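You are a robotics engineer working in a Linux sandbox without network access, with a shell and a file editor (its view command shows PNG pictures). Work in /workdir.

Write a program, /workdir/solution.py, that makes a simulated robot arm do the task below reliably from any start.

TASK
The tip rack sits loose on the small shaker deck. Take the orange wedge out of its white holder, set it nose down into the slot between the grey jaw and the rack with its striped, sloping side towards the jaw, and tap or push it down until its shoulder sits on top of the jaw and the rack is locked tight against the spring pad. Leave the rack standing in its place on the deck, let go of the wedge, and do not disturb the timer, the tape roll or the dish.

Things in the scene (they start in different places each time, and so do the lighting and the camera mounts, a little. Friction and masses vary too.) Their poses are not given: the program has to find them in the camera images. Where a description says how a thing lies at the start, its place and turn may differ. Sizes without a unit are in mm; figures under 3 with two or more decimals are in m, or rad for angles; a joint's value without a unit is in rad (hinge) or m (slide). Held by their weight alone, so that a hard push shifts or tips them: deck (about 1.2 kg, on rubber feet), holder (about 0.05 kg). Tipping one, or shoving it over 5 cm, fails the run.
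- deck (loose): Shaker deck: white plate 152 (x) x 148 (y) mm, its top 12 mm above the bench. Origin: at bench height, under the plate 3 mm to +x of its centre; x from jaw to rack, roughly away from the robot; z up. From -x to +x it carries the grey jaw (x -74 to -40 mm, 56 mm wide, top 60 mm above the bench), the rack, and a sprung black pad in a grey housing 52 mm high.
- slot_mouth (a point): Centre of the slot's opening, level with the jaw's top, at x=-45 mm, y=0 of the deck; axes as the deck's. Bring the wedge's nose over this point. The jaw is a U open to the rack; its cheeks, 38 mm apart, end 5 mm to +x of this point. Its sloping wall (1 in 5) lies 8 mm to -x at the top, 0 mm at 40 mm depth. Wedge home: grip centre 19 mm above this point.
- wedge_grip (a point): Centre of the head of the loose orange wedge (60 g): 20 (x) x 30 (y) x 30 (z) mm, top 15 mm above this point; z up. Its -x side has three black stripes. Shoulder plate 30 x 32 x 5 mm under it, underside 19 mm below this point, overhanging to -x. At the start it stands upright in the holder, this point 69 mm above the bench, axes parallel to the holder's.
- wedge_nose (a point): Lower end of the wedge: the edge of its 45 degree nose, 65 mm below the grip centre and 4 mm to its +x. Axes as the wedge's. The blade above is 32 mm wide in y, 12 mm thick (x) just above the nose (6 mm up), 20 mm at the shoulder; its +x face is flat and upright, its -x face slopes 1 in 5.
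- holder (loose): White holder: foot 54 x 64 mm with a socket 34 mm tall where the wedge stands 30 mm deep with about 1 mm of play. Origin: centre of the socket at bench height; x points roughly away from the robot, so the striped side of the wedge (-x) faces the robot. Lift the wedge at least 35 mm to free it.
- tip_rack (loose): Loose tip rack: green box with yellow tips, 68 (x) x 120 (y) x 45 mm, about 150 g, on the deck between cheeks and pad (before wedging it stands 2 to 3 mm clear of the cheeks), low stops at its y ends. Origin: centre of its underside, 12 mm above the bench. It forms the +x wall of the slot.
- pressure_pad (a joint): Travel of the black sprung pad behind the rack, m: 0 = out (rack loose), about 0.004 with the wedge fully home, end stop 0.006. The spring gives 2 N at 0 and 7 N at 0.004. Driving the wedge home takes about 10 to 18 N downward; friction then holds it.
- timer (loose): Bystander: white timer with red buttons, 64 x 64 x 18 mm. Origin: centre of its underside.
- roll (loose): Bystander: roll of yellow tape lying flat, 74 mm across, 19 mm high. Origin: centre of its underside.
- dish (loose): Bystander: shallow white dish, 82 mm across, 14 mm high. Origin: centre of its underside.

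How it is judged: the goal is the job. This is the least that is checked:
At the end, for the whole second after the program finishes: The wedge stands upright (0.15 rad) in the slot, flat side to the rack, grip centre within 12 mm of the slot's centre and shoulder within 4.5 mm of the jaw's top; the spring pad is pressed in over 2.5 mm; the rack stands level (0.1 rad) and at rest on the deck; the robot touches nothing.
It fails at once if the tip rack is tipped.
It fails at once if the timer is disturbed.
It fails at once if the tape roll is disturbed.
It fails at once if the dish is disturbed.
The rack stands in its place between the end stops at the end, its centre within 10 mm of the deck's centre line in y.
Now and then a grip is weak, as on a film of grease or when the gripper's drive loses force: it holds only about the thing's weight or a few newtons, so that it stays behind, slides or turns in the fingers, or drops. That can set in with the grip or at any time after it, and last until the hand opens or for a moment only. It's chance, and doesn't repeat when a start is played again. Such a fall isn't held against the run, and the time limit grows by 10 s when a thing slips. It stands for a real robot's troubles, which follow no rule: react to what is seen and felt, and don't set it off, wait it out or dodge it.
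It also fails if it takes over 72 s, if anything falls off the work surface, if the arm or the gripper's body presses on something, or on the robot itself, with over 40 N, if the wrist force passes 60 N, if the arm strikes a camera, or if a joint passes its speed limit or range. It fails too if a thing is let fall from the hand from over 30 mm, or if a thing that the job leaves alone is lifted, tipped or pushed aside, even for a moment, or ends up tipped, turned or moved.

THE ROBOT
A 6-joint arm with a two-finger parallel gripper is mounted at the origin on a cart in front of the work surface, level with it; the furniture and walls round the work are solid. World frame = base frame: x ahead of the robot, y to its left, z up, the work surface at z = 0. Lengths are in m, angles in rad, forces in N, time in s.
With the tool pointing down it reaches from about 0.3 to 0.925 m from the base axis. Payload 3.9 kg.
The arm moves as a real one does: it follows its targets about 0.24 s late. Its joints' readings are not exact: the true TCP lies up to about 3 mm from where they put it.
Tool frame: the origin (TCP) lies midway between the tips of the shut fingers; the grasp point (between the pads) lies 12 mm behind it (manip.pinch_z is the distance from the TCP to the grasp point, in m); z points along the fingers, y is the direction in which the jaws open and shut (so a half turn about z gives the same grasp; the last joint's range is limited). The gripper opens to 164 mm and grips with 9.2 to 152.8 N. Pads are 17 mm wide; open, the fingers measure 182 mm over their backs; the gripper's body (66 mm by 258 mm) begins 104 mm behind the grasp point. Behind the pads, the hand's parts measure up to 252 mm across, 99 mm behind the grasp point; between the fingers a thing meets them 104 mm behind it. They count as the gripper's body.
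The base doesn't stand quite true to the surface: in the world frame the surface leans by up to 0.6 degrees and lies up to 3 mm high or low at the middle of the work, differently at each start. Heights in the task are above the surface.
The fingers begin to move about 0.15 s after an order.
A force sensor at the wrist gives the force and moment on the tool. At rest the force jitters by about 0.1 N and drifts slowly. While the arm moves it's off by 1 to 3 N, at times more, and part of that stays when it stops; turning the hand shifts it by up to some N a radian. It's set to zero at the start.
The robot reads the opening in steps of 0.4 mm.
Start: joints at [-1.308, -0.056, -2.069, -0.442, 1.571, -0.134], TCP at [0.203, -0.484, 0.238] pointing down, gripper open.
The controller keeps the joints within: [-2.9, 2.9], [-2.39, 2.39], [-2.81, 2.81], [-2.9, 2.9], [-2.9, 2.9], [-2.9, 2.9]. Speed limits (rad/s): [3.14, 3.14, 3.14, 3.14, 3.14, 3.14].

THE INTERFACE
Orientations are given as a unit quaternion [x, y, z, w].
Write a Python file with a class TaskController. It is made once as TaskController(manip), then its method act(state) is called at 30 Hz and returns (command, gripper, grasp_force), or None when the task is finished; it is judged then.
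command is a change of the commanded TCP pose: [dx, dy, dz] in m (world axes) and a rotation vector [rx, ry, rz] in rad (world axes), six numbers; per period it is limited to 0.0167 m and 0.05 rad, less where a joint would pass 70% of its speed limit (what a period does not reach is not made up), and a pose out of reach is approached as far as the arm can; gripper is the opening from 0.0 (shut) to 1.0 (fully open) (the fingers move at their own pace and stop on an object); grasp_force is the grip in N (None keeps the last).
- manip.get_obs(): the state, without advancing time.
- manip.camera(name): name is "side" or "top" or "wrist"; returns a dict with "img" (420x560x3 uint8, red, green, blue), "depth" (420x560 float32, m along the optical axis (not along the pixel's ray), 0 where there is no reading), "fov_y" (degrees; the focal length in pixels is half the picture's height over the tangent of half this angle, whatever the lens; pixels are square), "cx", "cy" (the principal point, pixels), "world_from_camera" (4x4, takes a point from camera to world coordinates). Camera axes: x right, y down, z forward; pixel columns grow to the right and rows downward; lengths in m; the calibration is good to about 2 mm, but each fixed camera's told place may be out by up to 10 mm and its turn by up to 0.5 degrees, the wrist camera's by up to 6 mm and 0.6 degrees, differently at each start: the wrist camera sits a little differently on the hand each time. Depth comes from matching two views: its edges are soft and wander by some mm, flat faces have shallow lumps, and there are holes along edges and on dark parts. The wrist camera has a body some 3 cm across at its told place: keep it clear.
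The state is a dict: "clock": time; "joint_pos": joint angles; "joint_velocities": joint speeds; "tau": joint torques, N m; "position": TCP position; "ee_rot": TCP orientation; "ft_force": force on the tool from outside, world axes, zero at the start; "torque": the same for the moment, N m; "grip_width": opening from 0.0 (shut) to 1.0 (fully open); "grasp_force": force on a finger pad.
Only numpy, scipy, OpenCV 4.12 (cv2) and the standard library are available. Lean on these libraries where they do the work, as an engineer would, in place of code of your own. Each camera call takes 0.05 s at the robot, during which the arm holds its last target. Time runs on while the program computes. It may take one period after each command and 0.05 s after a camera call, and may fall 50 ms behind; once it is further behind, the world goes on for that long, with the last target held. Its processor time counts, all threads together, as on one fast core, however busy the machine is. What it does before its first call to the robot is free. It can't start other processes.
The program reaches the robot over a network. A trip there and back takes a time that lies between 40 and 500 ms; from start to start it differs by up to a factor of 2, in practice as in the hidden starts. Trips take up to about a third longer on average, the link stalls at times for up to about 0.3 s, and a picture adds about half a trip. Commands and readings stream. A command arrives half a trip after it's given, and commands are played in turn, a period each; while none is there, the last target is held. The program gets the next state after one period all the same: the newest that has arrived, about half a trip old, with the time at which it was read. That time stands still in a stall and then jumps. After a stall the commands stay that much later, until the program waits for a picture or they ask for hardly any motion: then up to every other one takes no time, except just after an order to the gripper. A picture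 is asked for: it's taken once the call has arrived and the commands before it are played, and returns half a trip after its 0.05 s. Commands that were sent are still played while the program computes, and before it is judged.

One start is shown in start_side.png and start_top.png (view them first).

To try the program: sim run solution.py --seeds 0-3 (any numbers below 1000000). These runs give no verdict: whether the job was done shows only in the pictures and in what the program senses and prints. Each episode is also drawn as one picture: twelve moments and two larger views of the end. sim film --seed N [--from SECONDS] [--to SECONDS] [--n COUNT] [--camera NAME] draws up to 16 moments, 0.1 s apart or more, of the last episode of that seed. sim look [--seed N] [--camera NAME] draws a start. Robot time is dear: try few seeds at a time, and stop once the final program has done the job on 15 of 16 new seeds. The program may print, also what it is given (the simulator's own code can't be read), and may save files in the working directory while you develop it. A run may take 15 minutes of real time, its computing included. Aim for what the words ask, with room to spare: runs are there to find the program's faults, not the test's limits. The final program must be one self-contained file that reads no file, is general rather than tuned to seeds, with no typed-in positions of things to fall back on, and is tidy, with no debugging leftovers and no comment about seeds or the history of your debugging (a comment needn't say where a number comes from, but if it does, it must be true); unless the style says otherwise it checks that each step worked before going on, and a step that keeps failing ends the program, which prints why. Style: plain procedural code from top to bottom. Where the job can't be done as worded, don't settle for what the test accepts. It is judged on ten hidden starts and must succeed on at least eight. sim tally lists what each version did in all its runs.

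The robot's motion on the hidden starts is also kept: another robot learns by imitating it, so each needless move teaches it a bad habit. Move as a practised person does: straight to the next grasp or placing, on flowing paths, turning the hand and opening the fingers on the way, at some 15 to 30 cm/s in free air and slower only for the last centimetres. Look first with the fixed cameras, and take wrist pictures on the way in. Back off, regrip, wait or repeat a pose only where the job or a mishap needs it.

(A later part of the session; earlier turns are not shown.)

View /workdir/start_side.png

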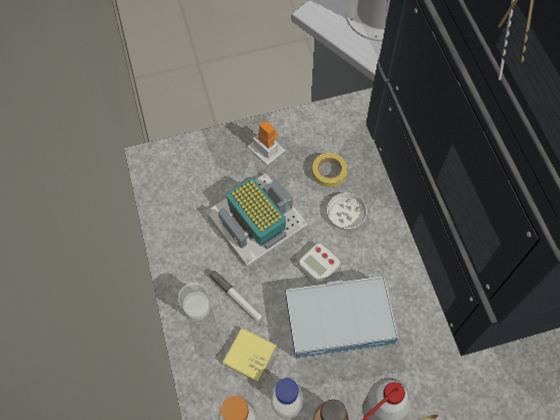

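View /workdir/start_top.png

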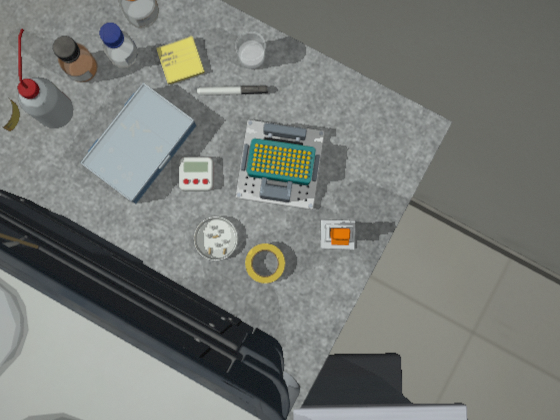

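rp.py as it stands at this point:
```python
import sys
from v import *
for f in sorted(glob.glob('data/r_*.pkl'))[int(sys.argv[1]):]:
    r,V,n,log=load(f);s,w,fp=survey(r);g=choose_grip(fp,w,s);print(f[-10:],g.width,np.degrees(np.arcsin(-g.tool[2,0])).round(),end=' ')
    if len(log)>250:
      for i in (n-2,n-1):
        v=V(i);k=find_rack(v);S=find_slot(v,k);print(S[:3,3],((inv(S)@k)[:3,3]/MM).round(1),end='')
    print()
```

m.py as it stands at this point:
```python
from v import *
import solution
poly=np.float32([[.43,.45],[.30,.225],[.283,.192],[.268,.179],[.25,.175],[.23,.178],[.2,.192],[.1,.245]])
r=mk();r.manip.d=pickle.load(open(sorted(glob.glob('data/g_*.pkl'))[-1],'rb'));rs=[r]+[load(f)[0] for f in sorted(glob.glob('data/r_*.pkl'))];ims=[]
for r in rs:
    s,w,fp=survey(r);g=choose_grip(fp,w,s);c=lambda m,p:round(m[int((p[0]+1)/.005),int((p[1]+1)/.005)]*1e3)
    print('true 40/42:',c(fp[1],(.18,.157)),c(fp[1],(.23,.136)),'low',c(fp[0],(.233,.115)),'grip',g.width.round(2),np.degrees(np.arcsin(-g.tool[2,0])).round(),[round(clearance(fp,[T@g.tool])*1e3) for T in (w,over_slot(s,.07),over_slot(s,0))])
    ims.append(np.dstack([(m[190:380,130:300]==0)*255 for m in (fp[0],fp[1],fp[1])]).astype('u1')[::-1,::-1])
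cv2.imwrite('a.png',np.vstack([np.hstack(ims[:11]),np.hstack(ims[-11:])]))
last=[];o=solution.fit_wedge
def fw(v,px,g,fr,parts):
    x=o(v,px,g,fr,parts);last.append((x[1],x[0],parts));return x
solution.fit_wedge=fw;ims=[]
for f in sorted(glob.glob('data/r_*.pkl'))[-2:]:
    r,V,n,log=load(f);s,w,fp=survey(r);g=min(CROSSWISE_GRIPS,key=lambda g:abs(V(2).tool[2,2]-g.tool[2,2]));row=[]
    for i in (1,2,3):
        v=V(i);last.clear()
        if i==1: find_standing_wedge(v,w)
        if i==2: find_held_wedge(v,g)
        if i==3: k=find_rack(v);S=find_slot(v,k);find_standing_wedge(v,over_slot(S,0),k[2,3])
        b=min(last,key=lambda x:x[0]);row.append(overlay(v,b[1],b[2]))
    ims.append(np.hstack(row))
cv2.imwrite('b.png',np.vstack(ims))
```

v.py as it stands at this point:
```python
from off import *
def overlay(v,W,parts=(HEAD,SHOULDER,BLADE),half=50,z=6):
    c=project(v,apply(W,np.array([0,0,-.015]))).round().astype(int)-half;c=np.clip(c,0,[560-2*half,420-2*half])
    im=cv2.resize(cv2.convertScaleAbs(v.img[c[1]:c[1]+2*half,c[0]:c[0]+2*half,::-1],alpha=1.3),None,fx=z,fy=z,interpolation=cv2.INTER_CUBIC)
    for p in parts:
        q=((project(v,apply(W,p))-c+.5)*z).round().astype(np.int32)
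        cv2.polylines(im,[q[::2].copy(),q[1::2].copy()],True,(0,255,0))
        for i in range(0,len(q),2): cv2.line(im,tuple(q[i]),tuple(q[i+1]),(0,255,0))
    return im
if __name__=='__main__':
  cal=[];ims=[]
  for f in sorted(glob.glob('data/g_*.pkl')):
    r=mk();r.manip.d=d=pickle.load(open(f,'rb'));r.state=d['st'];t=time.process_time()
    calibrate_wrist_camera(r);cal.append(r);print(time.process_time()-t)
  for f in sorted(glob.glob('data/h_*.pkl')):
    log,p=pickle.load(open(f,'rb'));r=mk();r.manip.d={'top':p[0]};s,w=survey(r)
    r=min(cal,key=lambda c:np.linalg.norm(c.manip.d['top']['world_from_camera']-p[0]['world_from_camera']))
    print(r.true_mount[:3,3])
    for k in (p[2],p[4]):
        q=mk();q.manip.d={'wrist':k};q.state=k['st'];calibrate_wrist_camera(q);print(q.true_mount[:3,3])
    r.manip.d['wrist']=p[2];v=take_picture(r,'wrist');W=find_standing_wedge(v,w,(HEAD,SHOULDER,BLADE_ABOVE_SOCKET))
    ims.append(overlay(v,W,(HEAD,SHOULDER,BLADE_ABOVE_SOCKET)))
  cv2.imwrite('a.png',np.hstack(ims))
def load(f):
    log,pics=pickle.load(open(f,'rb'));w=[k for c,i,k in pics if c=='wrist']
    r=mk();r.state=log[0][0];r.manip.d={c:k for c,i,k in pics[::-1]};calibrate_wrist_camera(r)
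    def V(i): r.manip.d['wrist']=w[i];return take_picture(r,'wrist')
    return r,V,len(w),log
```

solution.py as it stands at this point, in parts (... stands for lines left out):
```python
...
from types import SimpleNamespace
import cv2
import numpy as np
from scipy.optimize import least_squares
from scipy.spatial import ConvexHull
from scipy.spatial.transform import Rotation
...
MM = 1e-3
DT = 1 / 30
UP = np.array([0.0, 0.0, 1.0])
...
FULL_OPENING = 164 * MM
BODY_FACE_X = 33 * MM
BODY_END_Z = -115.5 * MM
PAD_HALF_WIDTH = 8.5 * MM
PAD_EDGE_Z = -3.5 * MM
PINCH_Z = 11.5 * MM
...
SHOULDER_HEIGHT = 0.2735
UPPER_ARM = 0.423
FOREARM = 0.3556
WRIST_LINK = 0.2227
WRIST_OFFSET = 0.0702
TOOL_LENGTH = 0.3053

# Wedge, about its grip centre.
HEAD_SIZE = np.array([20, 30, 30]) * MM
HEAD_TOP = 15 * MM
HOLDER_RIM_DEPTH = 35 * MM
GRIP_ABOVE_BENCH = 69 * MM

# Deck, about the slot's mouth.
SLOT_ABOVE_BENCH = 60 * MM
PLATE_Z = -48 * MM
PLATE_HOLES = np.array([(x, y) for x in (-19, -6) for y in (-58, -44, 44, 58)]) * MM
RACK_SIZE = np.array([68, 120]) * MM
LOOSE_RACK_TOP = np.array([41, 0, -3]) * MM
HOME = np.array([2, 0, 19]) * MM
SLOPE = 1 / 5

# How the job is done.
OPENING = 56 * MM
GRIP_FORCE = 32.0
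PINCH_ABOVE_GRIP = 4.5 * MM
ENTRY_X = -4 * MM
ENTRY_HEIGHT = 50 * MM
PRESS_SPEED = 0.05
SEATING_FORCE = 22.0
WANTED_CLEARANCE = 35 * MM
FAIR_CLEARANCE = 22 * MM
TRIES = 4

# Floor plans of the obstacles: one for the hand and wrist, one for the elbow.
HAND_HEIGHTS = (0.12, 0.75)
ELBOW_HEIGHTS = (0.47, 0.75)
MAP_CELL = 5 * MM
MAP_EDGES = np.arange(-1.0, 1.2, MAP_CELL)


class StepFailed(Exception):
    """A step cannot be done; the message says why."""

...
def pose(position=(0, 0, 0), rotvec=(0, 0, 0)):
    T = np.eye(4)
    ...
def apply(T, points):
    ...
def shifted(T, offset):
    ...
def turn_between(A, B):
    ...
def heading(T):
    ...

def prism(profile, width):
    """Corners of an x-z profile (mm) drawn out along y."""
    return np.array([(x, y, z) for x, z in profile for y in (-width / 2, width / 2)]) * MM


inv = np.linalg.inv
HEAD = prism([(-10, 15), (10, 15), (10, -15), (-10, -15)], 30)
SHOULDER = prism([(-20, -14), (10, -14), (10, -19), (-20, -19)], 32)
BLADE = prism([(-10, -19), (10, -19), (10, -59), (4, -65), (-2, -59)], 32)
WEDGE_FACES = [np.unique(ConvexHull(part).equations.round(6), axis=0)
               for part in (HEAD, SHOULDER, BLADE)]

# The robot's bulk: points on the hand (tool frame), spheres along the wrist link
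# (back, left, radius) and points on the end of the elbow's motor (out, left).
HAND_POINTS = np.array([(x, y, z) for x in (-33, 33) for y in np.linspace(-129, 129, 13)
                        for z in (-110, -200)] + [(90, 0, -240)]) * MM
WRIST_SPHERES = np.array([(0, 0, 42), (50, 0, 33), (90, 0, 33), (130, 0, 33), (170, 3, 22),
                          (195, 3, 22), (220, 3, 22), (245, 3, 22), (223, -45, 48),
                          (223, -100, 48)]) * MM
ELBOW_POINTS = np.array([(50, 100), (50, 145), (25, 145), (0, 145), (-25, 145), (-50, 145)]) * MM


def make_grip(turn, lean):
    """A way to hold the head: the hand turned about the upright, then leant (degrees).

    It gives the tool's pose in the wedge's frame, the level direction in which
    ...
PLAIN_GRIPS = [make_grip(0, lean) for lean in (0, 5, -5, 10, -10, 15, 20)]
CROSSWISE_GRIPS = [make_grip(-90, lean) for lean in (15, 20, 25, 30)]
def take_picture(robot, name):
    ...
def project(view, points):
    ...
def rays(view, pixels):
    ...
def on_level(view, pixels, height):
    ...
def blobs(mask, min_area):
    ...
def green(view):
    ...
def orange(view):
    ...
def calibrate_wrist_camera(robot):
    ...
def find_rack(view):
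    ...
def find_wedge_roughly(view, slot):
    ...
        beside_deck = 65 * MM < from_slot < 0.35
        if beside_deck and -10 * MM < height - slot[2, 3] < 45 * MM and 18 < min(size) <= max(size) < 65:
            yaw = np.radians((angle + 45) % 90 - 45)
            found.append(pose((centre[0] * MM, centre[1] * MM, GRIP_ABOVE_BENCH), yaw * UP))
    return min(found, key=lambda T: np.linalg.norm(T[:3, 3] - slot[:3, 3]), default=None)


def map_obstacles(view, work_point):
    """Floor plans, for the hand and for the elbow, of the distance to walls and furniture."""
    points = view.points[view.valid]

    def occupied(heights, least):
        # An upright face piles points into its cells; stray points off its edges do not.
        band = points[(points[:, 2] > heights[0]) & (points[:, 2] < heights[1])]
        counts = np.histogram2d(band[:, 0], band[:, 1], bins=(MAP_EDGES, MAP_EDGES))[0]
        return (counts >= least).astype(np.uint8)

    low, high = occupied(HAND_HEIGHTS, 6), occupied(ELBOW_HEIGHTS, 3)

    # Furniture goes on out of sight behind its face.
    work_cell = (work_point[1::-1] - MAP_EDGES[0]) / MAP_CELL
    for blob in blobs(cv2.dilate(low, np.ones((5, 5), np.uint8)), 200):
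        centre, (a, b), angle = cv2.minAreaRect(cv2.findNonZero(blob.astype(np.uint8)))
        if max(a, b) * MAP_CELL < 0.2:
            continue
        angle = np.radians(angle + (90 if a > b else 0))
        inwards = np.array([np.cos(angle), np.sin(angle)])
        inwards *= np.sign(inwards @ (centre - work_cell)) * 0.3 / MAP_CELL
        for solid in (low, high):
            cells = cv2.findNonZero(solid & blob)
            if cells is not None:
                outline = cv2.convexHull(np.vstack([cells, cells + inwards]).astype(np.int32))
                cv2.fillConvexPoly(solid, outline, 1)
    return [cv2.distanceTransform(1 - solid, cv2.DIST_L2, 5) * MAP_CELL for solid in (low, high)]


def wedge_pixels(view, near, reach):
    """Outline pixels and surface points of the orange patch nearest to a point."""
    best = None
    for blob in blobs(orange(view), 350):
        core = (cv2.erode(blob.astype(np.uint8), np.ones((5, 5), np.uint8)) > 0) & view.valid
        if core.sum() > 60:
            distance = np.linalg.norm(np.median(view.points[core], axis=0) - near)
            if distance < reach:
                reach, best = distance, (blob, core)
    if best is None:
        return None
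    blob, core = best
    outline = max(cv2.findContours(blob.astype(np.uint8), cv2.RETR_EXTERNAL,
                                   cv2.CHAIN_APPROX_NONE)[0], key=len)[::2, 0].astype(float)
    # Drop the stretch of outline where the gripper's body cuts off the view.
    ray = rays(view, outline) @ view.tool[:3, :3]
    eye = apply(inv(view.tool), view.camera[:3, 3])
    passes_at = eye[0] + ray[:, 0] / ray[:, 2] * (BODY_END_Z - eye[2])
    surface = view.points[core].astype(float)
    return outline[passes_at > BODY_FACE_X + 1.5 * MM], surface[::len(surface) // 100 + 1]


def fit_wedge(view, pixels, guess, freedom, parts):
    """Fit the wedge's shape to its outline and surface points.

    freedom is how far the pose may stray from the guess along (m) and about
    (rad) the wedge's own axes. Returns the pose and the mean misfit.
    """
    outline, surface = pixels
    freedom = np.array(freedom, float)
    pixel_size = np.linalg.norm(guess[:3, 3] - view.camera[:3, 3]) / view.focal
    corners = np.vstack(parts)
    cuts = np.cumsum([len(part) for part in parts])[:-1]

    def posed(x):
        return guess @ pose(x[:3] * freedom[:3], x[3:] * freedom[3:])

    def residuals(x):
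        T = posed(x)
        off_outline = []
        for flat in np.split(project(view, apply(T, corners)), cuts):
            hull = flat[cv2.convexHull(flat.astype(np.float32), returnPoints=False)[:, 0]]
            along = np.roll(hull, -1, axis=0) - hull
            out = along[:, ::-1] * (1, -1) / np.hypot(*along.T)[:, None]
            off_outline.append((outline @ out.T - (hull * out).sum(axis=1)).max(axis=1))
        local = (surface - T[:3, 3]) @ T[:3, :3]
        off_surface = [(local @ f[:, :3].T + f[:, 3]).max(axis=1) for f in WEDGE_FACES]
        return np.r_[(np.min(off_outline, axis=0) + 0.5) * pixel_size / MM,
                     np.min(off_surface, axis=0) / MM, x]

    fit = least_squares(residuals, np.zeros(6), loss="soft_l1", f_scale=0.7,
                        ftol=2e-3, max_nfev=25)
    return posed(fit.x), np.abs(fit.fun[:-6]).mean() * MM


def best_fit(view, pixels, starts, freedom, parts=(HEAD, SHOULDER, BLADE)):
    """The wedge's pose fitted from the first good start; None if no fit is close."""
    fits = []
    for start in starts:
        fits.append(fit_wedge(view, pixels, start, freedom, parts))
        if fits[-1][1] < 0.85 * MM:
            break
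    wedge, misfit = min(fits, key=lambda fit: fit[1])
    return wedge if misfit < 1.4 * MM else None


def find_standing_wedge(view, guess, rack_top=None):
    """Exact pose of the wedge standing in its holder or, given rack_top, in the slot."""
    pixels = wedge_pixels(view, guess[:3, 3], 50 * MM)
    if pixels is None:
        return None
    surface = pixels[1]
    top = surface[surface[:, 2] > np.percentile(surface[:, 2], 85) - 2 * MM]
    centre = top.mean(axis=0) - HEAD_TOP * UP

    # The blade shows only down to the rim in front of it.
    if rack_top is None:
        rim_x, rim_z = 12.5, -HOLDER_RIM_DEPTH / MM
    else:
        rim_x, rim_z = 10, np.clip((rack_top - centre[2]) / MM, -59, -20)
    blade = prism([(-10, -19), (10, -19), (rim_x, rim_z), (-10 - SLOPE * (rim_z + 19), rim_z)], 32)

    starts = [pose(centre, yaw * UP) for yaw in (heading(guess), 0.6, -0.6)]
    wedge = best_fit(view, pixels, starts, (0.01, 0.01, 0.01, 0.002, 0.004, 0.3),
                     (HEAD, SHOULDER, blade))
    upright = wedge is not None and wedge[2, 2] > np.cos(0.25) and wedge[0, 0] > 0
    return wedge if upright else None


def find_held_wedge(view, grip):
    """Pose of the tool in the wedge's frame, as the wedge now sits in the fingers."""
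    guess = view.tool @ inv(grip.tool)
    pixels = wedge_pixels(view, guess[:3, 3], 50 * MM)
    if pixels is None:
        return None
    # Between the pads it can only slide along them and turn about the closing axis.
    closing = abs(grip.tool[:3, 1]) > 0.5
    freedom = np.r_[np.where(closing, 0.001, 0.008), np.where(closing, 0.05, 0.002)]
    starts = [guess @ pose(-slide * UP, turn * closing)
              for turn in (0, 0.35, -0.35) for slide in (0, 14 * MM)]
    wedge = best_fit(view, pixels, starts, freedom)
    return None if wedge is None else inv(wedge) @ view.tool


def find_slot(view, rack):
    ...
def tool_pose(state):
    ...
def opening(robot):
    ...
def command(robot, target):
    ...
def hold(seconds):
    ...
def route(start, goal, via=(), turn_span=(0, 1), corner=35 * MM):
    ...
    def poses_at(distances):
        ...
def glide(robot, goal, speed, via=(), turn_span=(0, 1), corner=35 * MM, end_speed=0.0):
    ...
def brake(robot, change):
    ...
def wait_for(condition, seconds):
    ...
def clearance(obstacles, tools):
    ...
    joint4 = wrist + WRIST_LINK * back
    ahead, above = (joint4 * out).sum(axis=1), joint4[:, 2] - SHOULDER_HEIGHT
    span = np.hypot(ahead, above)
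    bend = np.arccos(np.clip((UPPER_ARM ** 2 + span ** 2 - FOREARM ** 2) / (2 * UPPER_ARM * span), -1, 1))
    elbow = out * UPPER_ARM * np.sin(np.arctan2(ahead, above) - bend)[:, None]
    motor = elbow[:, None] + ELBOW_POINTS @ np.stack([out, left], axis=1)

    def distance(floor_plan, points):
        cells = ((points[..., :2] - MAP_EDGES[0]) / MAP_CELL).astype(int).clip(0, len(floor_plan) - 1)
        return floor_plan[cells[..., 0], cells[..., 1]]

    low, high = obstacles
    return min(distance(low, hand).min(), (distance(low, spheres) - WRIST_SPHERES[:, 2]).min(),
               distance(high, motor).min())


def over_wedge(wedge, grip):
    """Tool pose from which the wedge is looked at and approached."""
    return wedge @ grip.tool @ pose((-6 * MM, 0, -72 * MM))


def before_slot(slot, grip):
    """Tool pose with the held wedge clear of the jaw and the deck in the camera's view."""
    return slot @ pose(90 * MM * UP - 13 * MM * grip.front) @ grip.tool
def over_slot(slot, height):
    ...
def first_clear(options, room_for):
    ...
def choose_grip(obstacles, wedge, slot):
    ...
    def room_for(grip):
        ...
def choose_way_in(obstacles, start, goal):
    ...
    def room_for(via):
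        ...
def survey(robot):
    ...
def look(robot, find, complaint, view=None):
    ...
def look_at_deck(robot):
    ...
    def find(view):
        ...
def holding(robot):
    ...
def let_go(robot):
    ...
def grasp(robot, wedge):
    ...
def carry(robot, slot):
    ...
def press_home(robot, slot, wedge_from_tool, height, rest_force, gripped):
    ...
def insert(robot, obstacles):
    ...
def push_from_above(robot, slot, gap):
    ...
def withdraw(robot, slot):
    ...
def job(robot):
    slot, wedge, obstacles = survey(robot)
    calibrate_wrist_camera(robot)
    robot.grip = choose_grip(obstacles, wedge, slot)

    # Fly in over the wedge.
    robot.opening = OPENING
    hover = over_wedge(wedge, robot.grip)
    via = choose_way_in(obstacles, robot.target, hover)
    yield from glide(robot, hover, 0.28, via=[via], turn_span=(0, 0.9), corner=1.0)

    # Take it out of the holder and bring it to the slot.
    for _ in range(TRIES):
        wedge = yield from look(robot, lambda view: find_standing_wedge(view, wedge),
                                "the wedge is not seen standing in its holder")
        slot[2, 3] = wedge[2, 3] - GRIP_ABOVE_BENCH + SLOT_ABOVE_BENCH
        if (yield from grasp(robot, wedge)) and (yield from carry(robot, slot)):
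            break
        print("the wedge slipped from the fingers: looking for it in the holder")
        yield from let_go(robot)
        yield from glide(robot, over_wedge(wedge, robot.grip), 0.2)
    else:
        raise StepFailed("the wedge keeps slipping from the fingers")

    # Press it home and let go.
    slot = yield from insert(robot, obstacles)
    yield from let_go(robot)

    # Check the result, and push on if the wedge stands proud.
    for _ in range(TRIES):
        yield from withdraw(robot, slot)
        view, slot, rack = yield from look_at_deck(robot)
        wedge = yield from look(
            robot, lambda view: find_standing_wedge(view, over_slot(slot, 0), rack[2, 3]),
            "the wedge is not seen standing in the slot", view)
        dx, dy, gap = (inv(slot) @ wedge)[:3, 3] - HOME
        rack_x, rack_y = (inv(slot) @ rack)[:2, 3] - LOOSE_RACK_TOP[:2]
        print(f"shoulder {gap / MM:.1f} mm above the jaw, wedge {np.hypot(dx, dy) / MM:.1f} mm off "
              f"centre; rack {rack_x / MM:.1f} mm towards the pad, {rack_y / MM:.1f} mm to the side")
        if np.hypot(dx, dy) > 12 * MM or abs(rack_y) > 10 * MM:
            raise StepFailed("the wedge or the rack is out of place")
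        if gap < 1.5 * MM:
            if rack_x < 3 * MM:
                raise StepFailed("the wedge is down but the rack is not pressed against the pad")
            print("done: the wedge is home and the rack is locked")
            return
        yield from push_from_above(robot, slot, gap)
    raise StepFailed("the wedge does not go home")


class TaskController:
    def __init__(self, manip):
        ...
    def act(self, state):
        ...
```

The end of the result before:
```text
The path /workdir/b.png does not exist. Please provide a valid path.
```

```bash
cd /workdir; python3 - <<'E'
s=open('solution.py').read()
def rep(a,b):
    global s
    assert s.count(a)==1,a
    s=s.replace(a,b)
def between(a,b,new):
    global s
    i=s.index(a);j=s.index(b,i);s=s[:i]+new+s[j:]
between("def map_obstacles","def wedge_pixels",'''def map_obstacles(view, work_point):
    """Floor plan holding each place's distance from the walls and tall furniture."""
    heights = view.points[..., 2]
    tall = view.points[view.valid & (heights > MAP_HEIGHTS[0]) & (heights < MAP_HEIGHTS[1])]
    counts = np.histogram2d(tall[:, 0], tall[:, 1], bins=(MAP_EDGES, MAP_EDGES))[0]
    # An upright face piles points into its cells; stray points off its edges do not.
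    solid = (counts >= 6).astype(np.uint8)

    # Furniture goes on out of sight behind its face.
    work_cell = (work_point[1::-1] - MAP_EDGES[0]) / MAP_CELL
    for blob in blobs(cv2.dilate(solid, np.ones((5, 5), np.uint8)), 200):
        cells = cv2.findNonZero(solid & blob)
        centre, (a, b), angle = cv2.minAreaRect(cells)
        if max(a, b) * MAP_CELL > 0.2:
            angle = np.radians(angle + (90 if a > b else 0))
            inwards = np.array([np.cos(angle), np.sin(angle)])
            inwards *= np.sign(inwards @ (centre - work_cell)) * 0.3 / MAP_CELL
            outline = cv2.convexHull(np.vstack([cells, cells + inwards]).astype(np.int32))
            cv2.fillConvexPoly(solid, outline, 1)
    return cv2.distanceTransform(1 - solid, cv2.DIST_L2, 5) * MAP_CELL


''')
between("# Floor plans of the obstacles","MAP_CELL =","# Floor plan of the obstacles at the heights where the hand and the arm move.\nMAP_HEIGHTS = (0.12, 0.75)\n")
rep("[(50, 100), (50, 145), (25, 145), (0, 145), (-25, 145), (-50, 145)]","[(50, 100), (50, 138), (25, 138), (0, 138), (-25, 138), (-50, 138)]")
between("    def distance(floor_plan","\n\ndef over_wedge",'''    def distance(points):
        cells = ((points[..., :2] - MAP_EDGES[0]) / MAP_CELL).astype(int).clip(0, len(obstacles) - 1)
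        return obstacles[cells[..., 0], cells[..., 1]]

    return min(distance(hand).min(), (distance(spheres) - WRIST_SPHERES[:, 2]).min(),
               distance(motor).min())
''')
open('solution.py','w').write(s)
t=open('m.py').read()
t=t.replace("c(fp[1],(.18,.157)),c(fp[1],(.23,.136)),'low',c(fp[0],(.233,.115))","c(fp,(.18,.157)),'actual',round(1e3*clearance(fp,[tool_pose(x[0]) for x in r.log[::3]])) if hasattr(r,'log') else 0").replace("(fp[0],fp[1],fp[1])","(fp,fp,fp)")
t=t.replace("for i in (1,2,3):\n        v=V(i)","for i in (1,2,3):\n        v=V(i+(n==5 and i>1))")
open('m.py','w').write(t)
t=open('v.py').read().replace("    return r,V,len(w),log","    r.log=log;return r,V,len(w),log");open('v.py','w').write(t)
E
python3 m.py
```

View /workdir/b.png

```text
true 40/42: 29 actual 0 grip 0.02 30.0 [68, 46, 10]
true 40/42: 38 actual 27 grip 0.03 -0.0 [64, 49, 42]
true 40/42: 28 actual 30 grip 0.03 5.0 [80, 50, 35]
true 40/42: 25 actual 18 grip 0.03 -0.0 [47, 49, 22]
true 40/42: 27 actual 0 grip 0.02 30.0 [53, 43, 20]
true 40/42: 16 actual 5 grip 0.02 30.0 [47, 46, 21]
true 40/42: 32 actual 21 grip 0.02 15.0 [54, 38, 33]
true 40/42: 25 actual 33 grip 0.03 10.0 [40, 66, 38]
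true 40/42: 29 actual 20 grip 0.03 -5.0 [27, 73, 48]
true 40/42: 43 actual 82 grip 0.03 -0.0 [79, 61, 32]
true 40/42: 28 actual 11 grip 0.02 30.0 [77, 65, 41]
true 40/42: 43 actual 32 grip 0.03 -0.0 [79, 61, 32]
true 40/42: 33 actual 21 grip 0.02 15.0 [43, 58, 36]
true 40/42: 35 actual 42 grip 0.03 -0.0 [58, 68, 43]
true 40/42: 35 actual 3 grip 0.03 10.0 [71, 45, 25]
true 40/42: 16 actual 18 grip 0.02 30.0 [84, 61, 40]
true 40/42: 25 actual 10 grip 0.03 -0.0 [32, 40, 15]
true 40/42: 29 actual 21 grip 0.03 15.0 [46, 45, 32]
true 40/42: 35 actual 11 grip 0.02 15.0 [80, 51, 47]
true 40/42: 36 actual 5 grip 0.03 5.0 [21, 50, 21]
true 40/42: 18 actual 18 grip 0.02 30.0 [79, 62, 37]
true 40/42: 28 actual 25 grip 0.02 30.0 [47, 60, 30]
```

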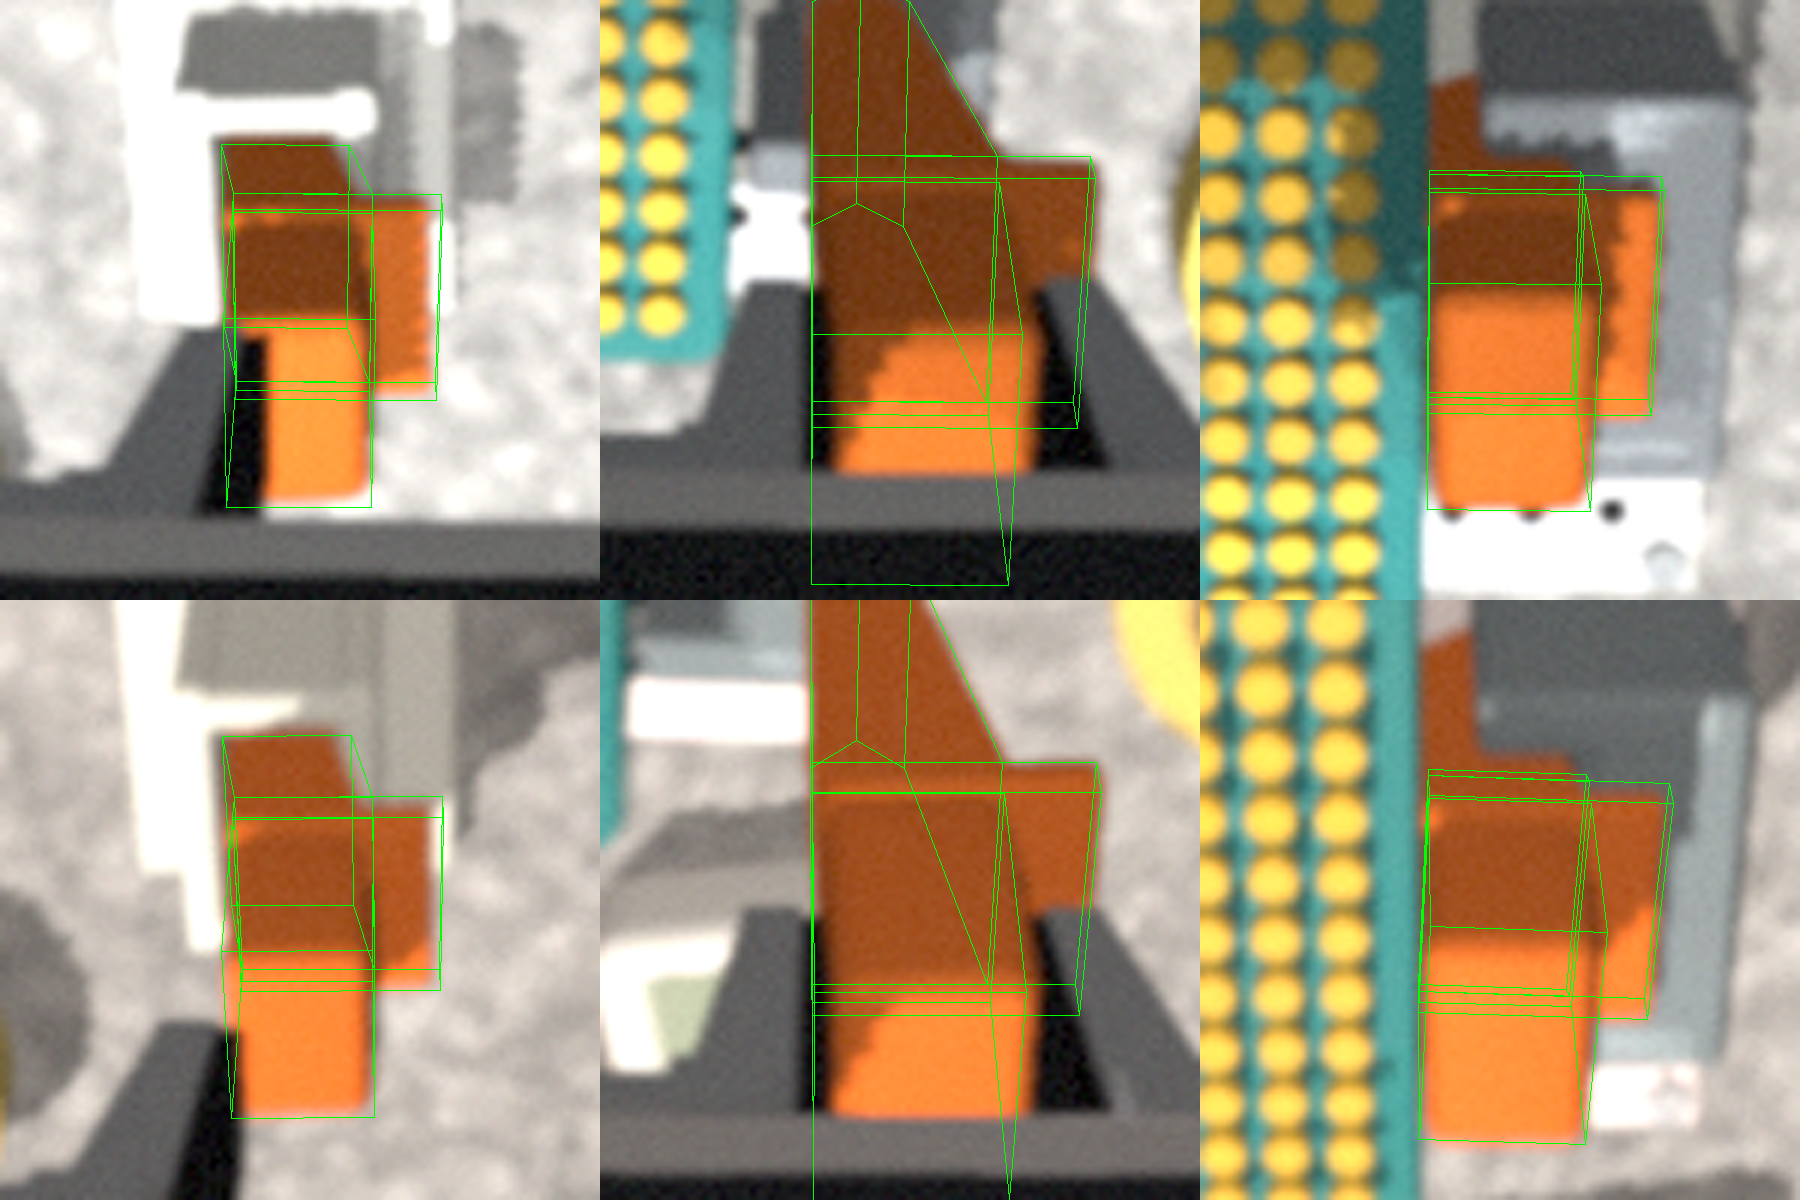

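```bash
cd /workdir; cat > m2.py <<'E'
from v import *
ims=[]
for f in sorted(glob.glob('data/r_*.pkl'))[-2:]:
    r,V,n,log=load(f);v=V(2+(n==5));g=min(CROSSWISE_GRIPS,key=lambda g:abs(v.tool[2,2]-g.tool[2,2]))
    H=find_held_wedge(v,g);H[0,3]=0;W=v.tool@inv(H)
    for y in (-.016,-.015):
        z,x=np.meshgrid(np.arange(25,-75,-.125),np.arange(-25,25,.125),indexing='ij')
        q=project(v,apply(W,np.dstack([x*MM,x*0+y,z*MM]))).astype('f4');im=cv2.remap(cv2.convertScaleAbs(v.img[...,::-1],alpha=1.4),q[...,0],q[...,1],cv2.INTER_CUBIC)
        im[::40,::4]=(255,0,0);im[::4,::40]=(255,0,0)
        if y==-.016:
          for p in (HEAD,SHOULDER,BLADE): cv2.polylines(im,[np.c_[(p[::2,0]/MM+25)*8,(25-p[::2,2]/MM)*8].astype(np.int32)],True,(0,255,0))
        ims.append(im)
cv2.imwrite('a.png',np.hstack(ims))
E
python3 m2.py
```

View /workdir/a.png

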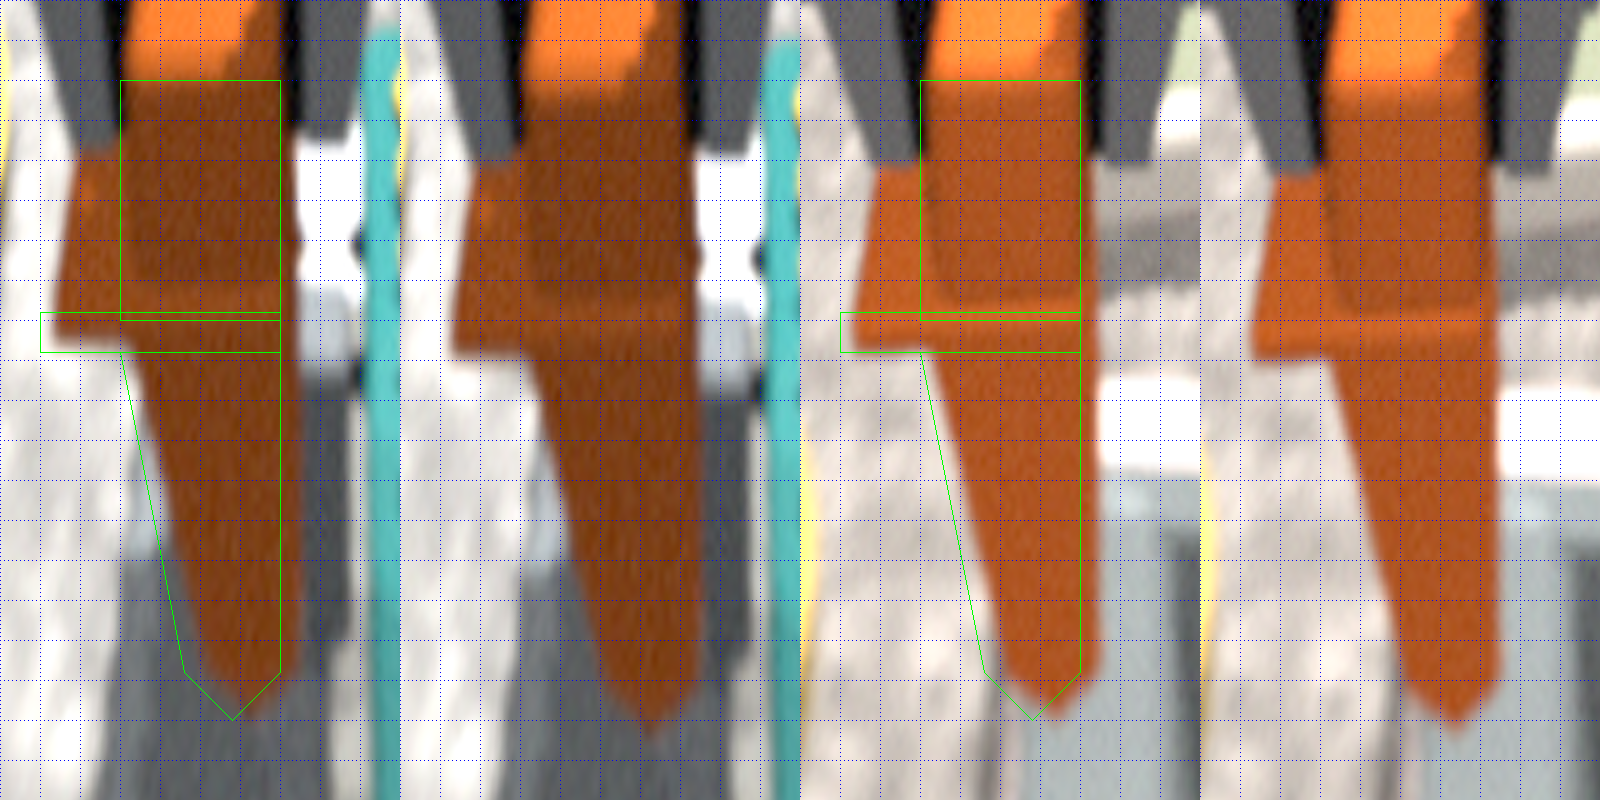

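```bash
cd /workdir; python3 - <<'E'
s=open('solution.py').read()
def rep(a,b):
    global s
    assert s.count(a)==1,a
    s=s.replace(a,b)
def between(a,b,new):
    global s
    i=s.index(a);j=s.index(b,i);s=s[:i]+new+s[j:]
between("HEAD = prism","\n# The robot's bulk",'''WEDGE_PARTS = [prism([(-10, 15), (10, 15), (10, -15), (-10, -15)], 30),              # head
               prism([(-18, -14), (12, -14), (12, -19), (-18, -19)], 32),            # shoulder
               prism([(-8, -19), (12, -19), (12, -59), (6, -65), (0, -59)], 32)]     # blade
WEDGE_FACES = [np.unique(ConvexHull(part).equations.round(6), axis=0) for part in WEDGE_PARTS]
''')
rep("HOME = np.array([2, 0, 19])","HOME = np.array([0, 0, 19])")
rep("ENTRY_X = -4 * MM","ENTRY_X = -5.7 * MM")
rep("HOLDER_RIM_DEPTH = 35 * MM\n","")
between("    outline = max(cv2.findContours","\n\ndef fit_wedge",'''    contours, _ = cv2.findContours(blob.astype(np.uint8), cv2.RETR_EXTERNAL, cv2.CHAIN_APPROX_NONE)
    outline = max(contours, key=len)[::2, 0]
    # Leave out the outline where the hand, which is much nearer, cuts off the view.
    nearest = cv2.erode(np.where(view.valid, view.depth, np.float32(9)), np.ones((9, 9), np.uint8))
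    clear = nearest[outline[:, 1], outline[:, 0]] > np.median(view.depth[core]) - 45 * MM
    if clear.sum() < 15:
        return None
    surface = view.points[core].astype(float)
    return outline[clear].astype(float), surface[::len(surface) // 100 + 1]
''')
rep("guess, freedom, parts):","guess, freedom, blade_sunk):")
rep('''    (rad) the wedge's own axes. Returns the pose and the mean misfit.''','''    (rad) the wedge's own axes. With blade_sunk the outline may end anywhere on
    the blade. Returns the pose and the mean misfit.''')
rep("np.vstack(parts)","np.vstack(WEDGE_PARTS)")
rep("for part in parts])","for part in WEDGE_PARTS])")
rep("(hull * out).sum(axis=1)).max(axis=1))\n","(hull * out).sum(axis=1)).max(axis=1) + 0.5)\n        if blade_sunk:\n            off_outline[-1] = np.maximum(off_outline[-1], 0)\n")
rep("(np.min(off_outline, axis=0) + 0.5) *","np.min(off_outline, axis=0) *")
rep("freedom, parts=(HEAD, SHOULDER, BLADE)):","freedom, blade_sunk):")
rep("start, freedom, parts))","start, freedom, blade_sunk))")
rep("def find_standing_wedge(view, guess, rack_top=None)","def find_standing_wedge(view, guess)")
rep("in its holder or, given rack_top, in the slot.","in its holder or in the slot.")
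between("\n    # The blade shows only","    starts = [pose(centre","")
rep('''0.004, 0.3),
                     (HEAD, SHOULDER, blade))''','''0.004, 0.3), blade_sunk=True)''')
rep("best_fit(view, pixels, starts, freedom)\n","best_fit(view, pixels, starts, freedom, blade_sunk=False)\n")
rep('''look(
            robot, lambda view: find_standing_wedge(view, over_slot(slot, 0), rack[2, 3]),
            "the wedge''','''look(robot, lambda view: find_standing_wedge(view, over_slot(slot, 0)),
                                "the wedge''')
rep("pose((-6 * MM, 0, -72 * MM))","pose((-12 * MM, 0, -72 * MM))")
open('solution.py','w').write(s)
t=open('v.py').read().replace("parts=(HEAD,SHOULDER,BLADE)","parts=WEDGE_PARTS");open('v.py','w').write(t)
E
cat > rp.py <<'E'
import sys,solution
from v import *
np.set_printoptions(precision=2)
last=[];o=solution.fit_wedge
def fw(*a):
    x=o(*a);last.append(round(x[1]*1e3,2));return x
solution.fit_wedge=fw
for f in sorted(glob.glob('data/r_*.pkl'))[int(sys.argv[1]):]:
    r,V,n,log=load(f);s,w,fp=survey(r);last.clear();W=find_standing_wedge(V(1),w);print(f[-10:],n,None if W is None else turn_between(np.eye(4),W),end=' ')
    if len(log)>250:
        v=V(2+(n==5));k=find_rack(v);S=find_slot(v,k)
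        g=min([make_grip(t,l) for t in (0,-90) for l in range(-10,45,5)],key=lambda g:np.linalg.norm(turn_between(S@g.tool,log[-100][1])))
        H=find_held_wedge(v,g);print('held',(H-g.tool)[:3,3]/MM,turn_between(g.tool,H),end=' ')
        v=V(n-1);S=find_slot(v,find_rack(v));W=find_standing_wedge(v,over_slot(S,0));print('end',(inv(S)@W)[:3,3]/MM-HOME/MM,turn_between(S,W),end=' ')
    print(*last)
E
python3 rp.py 0
```

```text
903427.pkl 4 [ 0.   -0.    0.21] held [1.06 0.11 1.38] [-0.   -0.02  0.  ] end [ 1.3  -0.7  -0.51] [-0.  0. -0.] 0.67 0.53 0.61
906632.pkl 4 [-0.   -0.   -0.48] held [0.42 0.14 1.07] [-0.   -0.02 -0.  ] end [ 0.98  0.9  -0.58] [ 0.  0. -0.] 0.52 0.55 0.48
028405.pkl 4 [ 0.   -0.    0.02] held [ 1.56 -0.17  1.74] [-0.   -0.01  0.  ] end [-0.03  0.21 -0.26] [-0.    0.   -0.01] 0.58 0.77 0.55
031108.pkl 4 [-0.   -0.   -0.05] held [ 1.2  -0.1   0.75] [-0.   -0.01  0.  ] end [ 0.62  0.38 -0.33] [ 0.    0.   -0.01] 0.65 0.87 1.2 2.34 2.36 2.92 0.88 0.58
035718.pkl 4 [-0.   -0.   -0.02] held [ 1.16 -0.07  0.68] [ 0.   -0.01 -0.  ] end [ 0.73  0.9  -0.31] [ 0.    0.   -0.01] 0.57 0.69 0.64
041148.pkl 4 [-0.    0.   -0.24] held [ 1.68 -0.05  0.87] [ 0. -0.  0.] end [ 0.63 -0.02 -0.1 ] [0.   0.01 0.  ] 0.57 0.58 0.57
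063039.pkl 4 [-0.   -0.   -0.12] held [ 1.39 -0.17  1.03] [ 0. -0.  0.] end [ 0.26 -0.07 -0.3 ] [ 0.    0.01 -0.02] 0.58 0.64 0.62
067207.pkl 4 [ 0.   -0.    0.62] held [ 0.63 -0.19  1.79] [ 0.   -0.04 -0.  ] end [ 0.87  0.23 -0.92] [0. 0. 0.] 0.65 0.58 0.67
070278.pkl 5 [ 0.    0.   -0.53] 0.6
079847.pkl 4 [-0.   -0.   -0.07] held [ 1.29 -0.14  1.22] [ 0.   -0.01  0.  ] end [ 1.09 -0.7  -0.1 ] [-0.01  0.03 -0.01] 0.47 0.75 0.56
289104.pkl 4 [-0.   -0.   -0.56] held [ 1.28 -0.17  1.16] [ 0.   -0.02  0.  ] end [ 1.1  -0.66  0.07] [-0.    0.    0.02] 0.54 0.8 0.61
289437.pkl 4 [ 0.  -0.  -0.1] held [ 0.93 -0.16  1.66] [-0.   -0.03 -0.  ] end [ 0.89  0.32 -0.01] [0.   0.   0.02] 0.62 0.74 0.65
301918.pkl 4 [ 0.   -0.    0.29] held [ 1.28 -0.38  1.57] [-0.   -0.02  0.  ] end [ 1.12 -0.7  -0.01] [0.   0.01 0.01] 0.49 0.57 0.7
308646.pkl 5 [-0.   -0.   -0.04] held [ 0.88 -0.12  0.63] [-0.   -0.04  0.  ] end [0.17 0.57 0.3 ] [0.   0.01 0.  ] 0.52 0.71 0.57
329207.pkl 4 [ 0.  -0.  -0.5] held [1.65 0.01 2.6 ] [ 0.   -0.02 -0.  ] end [ 0.32 -0.01 -0.61] [-0.    0.01  0.01] 0.64 0.84 0.55
338660.pkl 4 [0.  0.  0.3] held [ 1.49 -0.08  1.49] [ 0.   -0.02  0.  ] end [0.49 0.17 0.08] [-0.    0.    0.01] 0.67 0.5 0.6
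120362.pkl 4 [-0.    0.01  0.05] held [ 1.45 -0.33  0.88] [ 0.  0. -0.] end [ 0.98  0.47 -0.98] [-0.    0.    0.03] 0.62 0.69 0.66
144889.pkl 4 [-0.    0.    0.49] held [2.49 0.27 0.02] [ 0.   -0.07  0.  ] end [ 1.78 -0.94 -0.74] [-0.    0.    0.01] 0.73 0.52 0.49
153918.pkl 4 [0.   0.   0.02] held [ 2.24 -0.04  0.39] [ 0.   -0.07  0.  ] end [ 1.39 -1.1  -0.43] [-0.01  0.02  0.01] 0.8 0.58 0.56
493628.pkl 5 [ 0.   -0.    0.42] held [-0.12 -1.5   0.9 ] [ 0.01 -0.   -0.  ] end [-0.18  0.31 -0.69] [ 0.    0.   -0.03] 1.31 1.31 1.31 0.8 0.6
495207.pkl 7 [0.   0.   0.17] held [ 0.03 -1.06  0.99] [ 0.01  0.   -0.  ] end [ 0.21  1.23 -0.77] [ 0.    0.01 -0.04] 0.81 0.61 0.61
```

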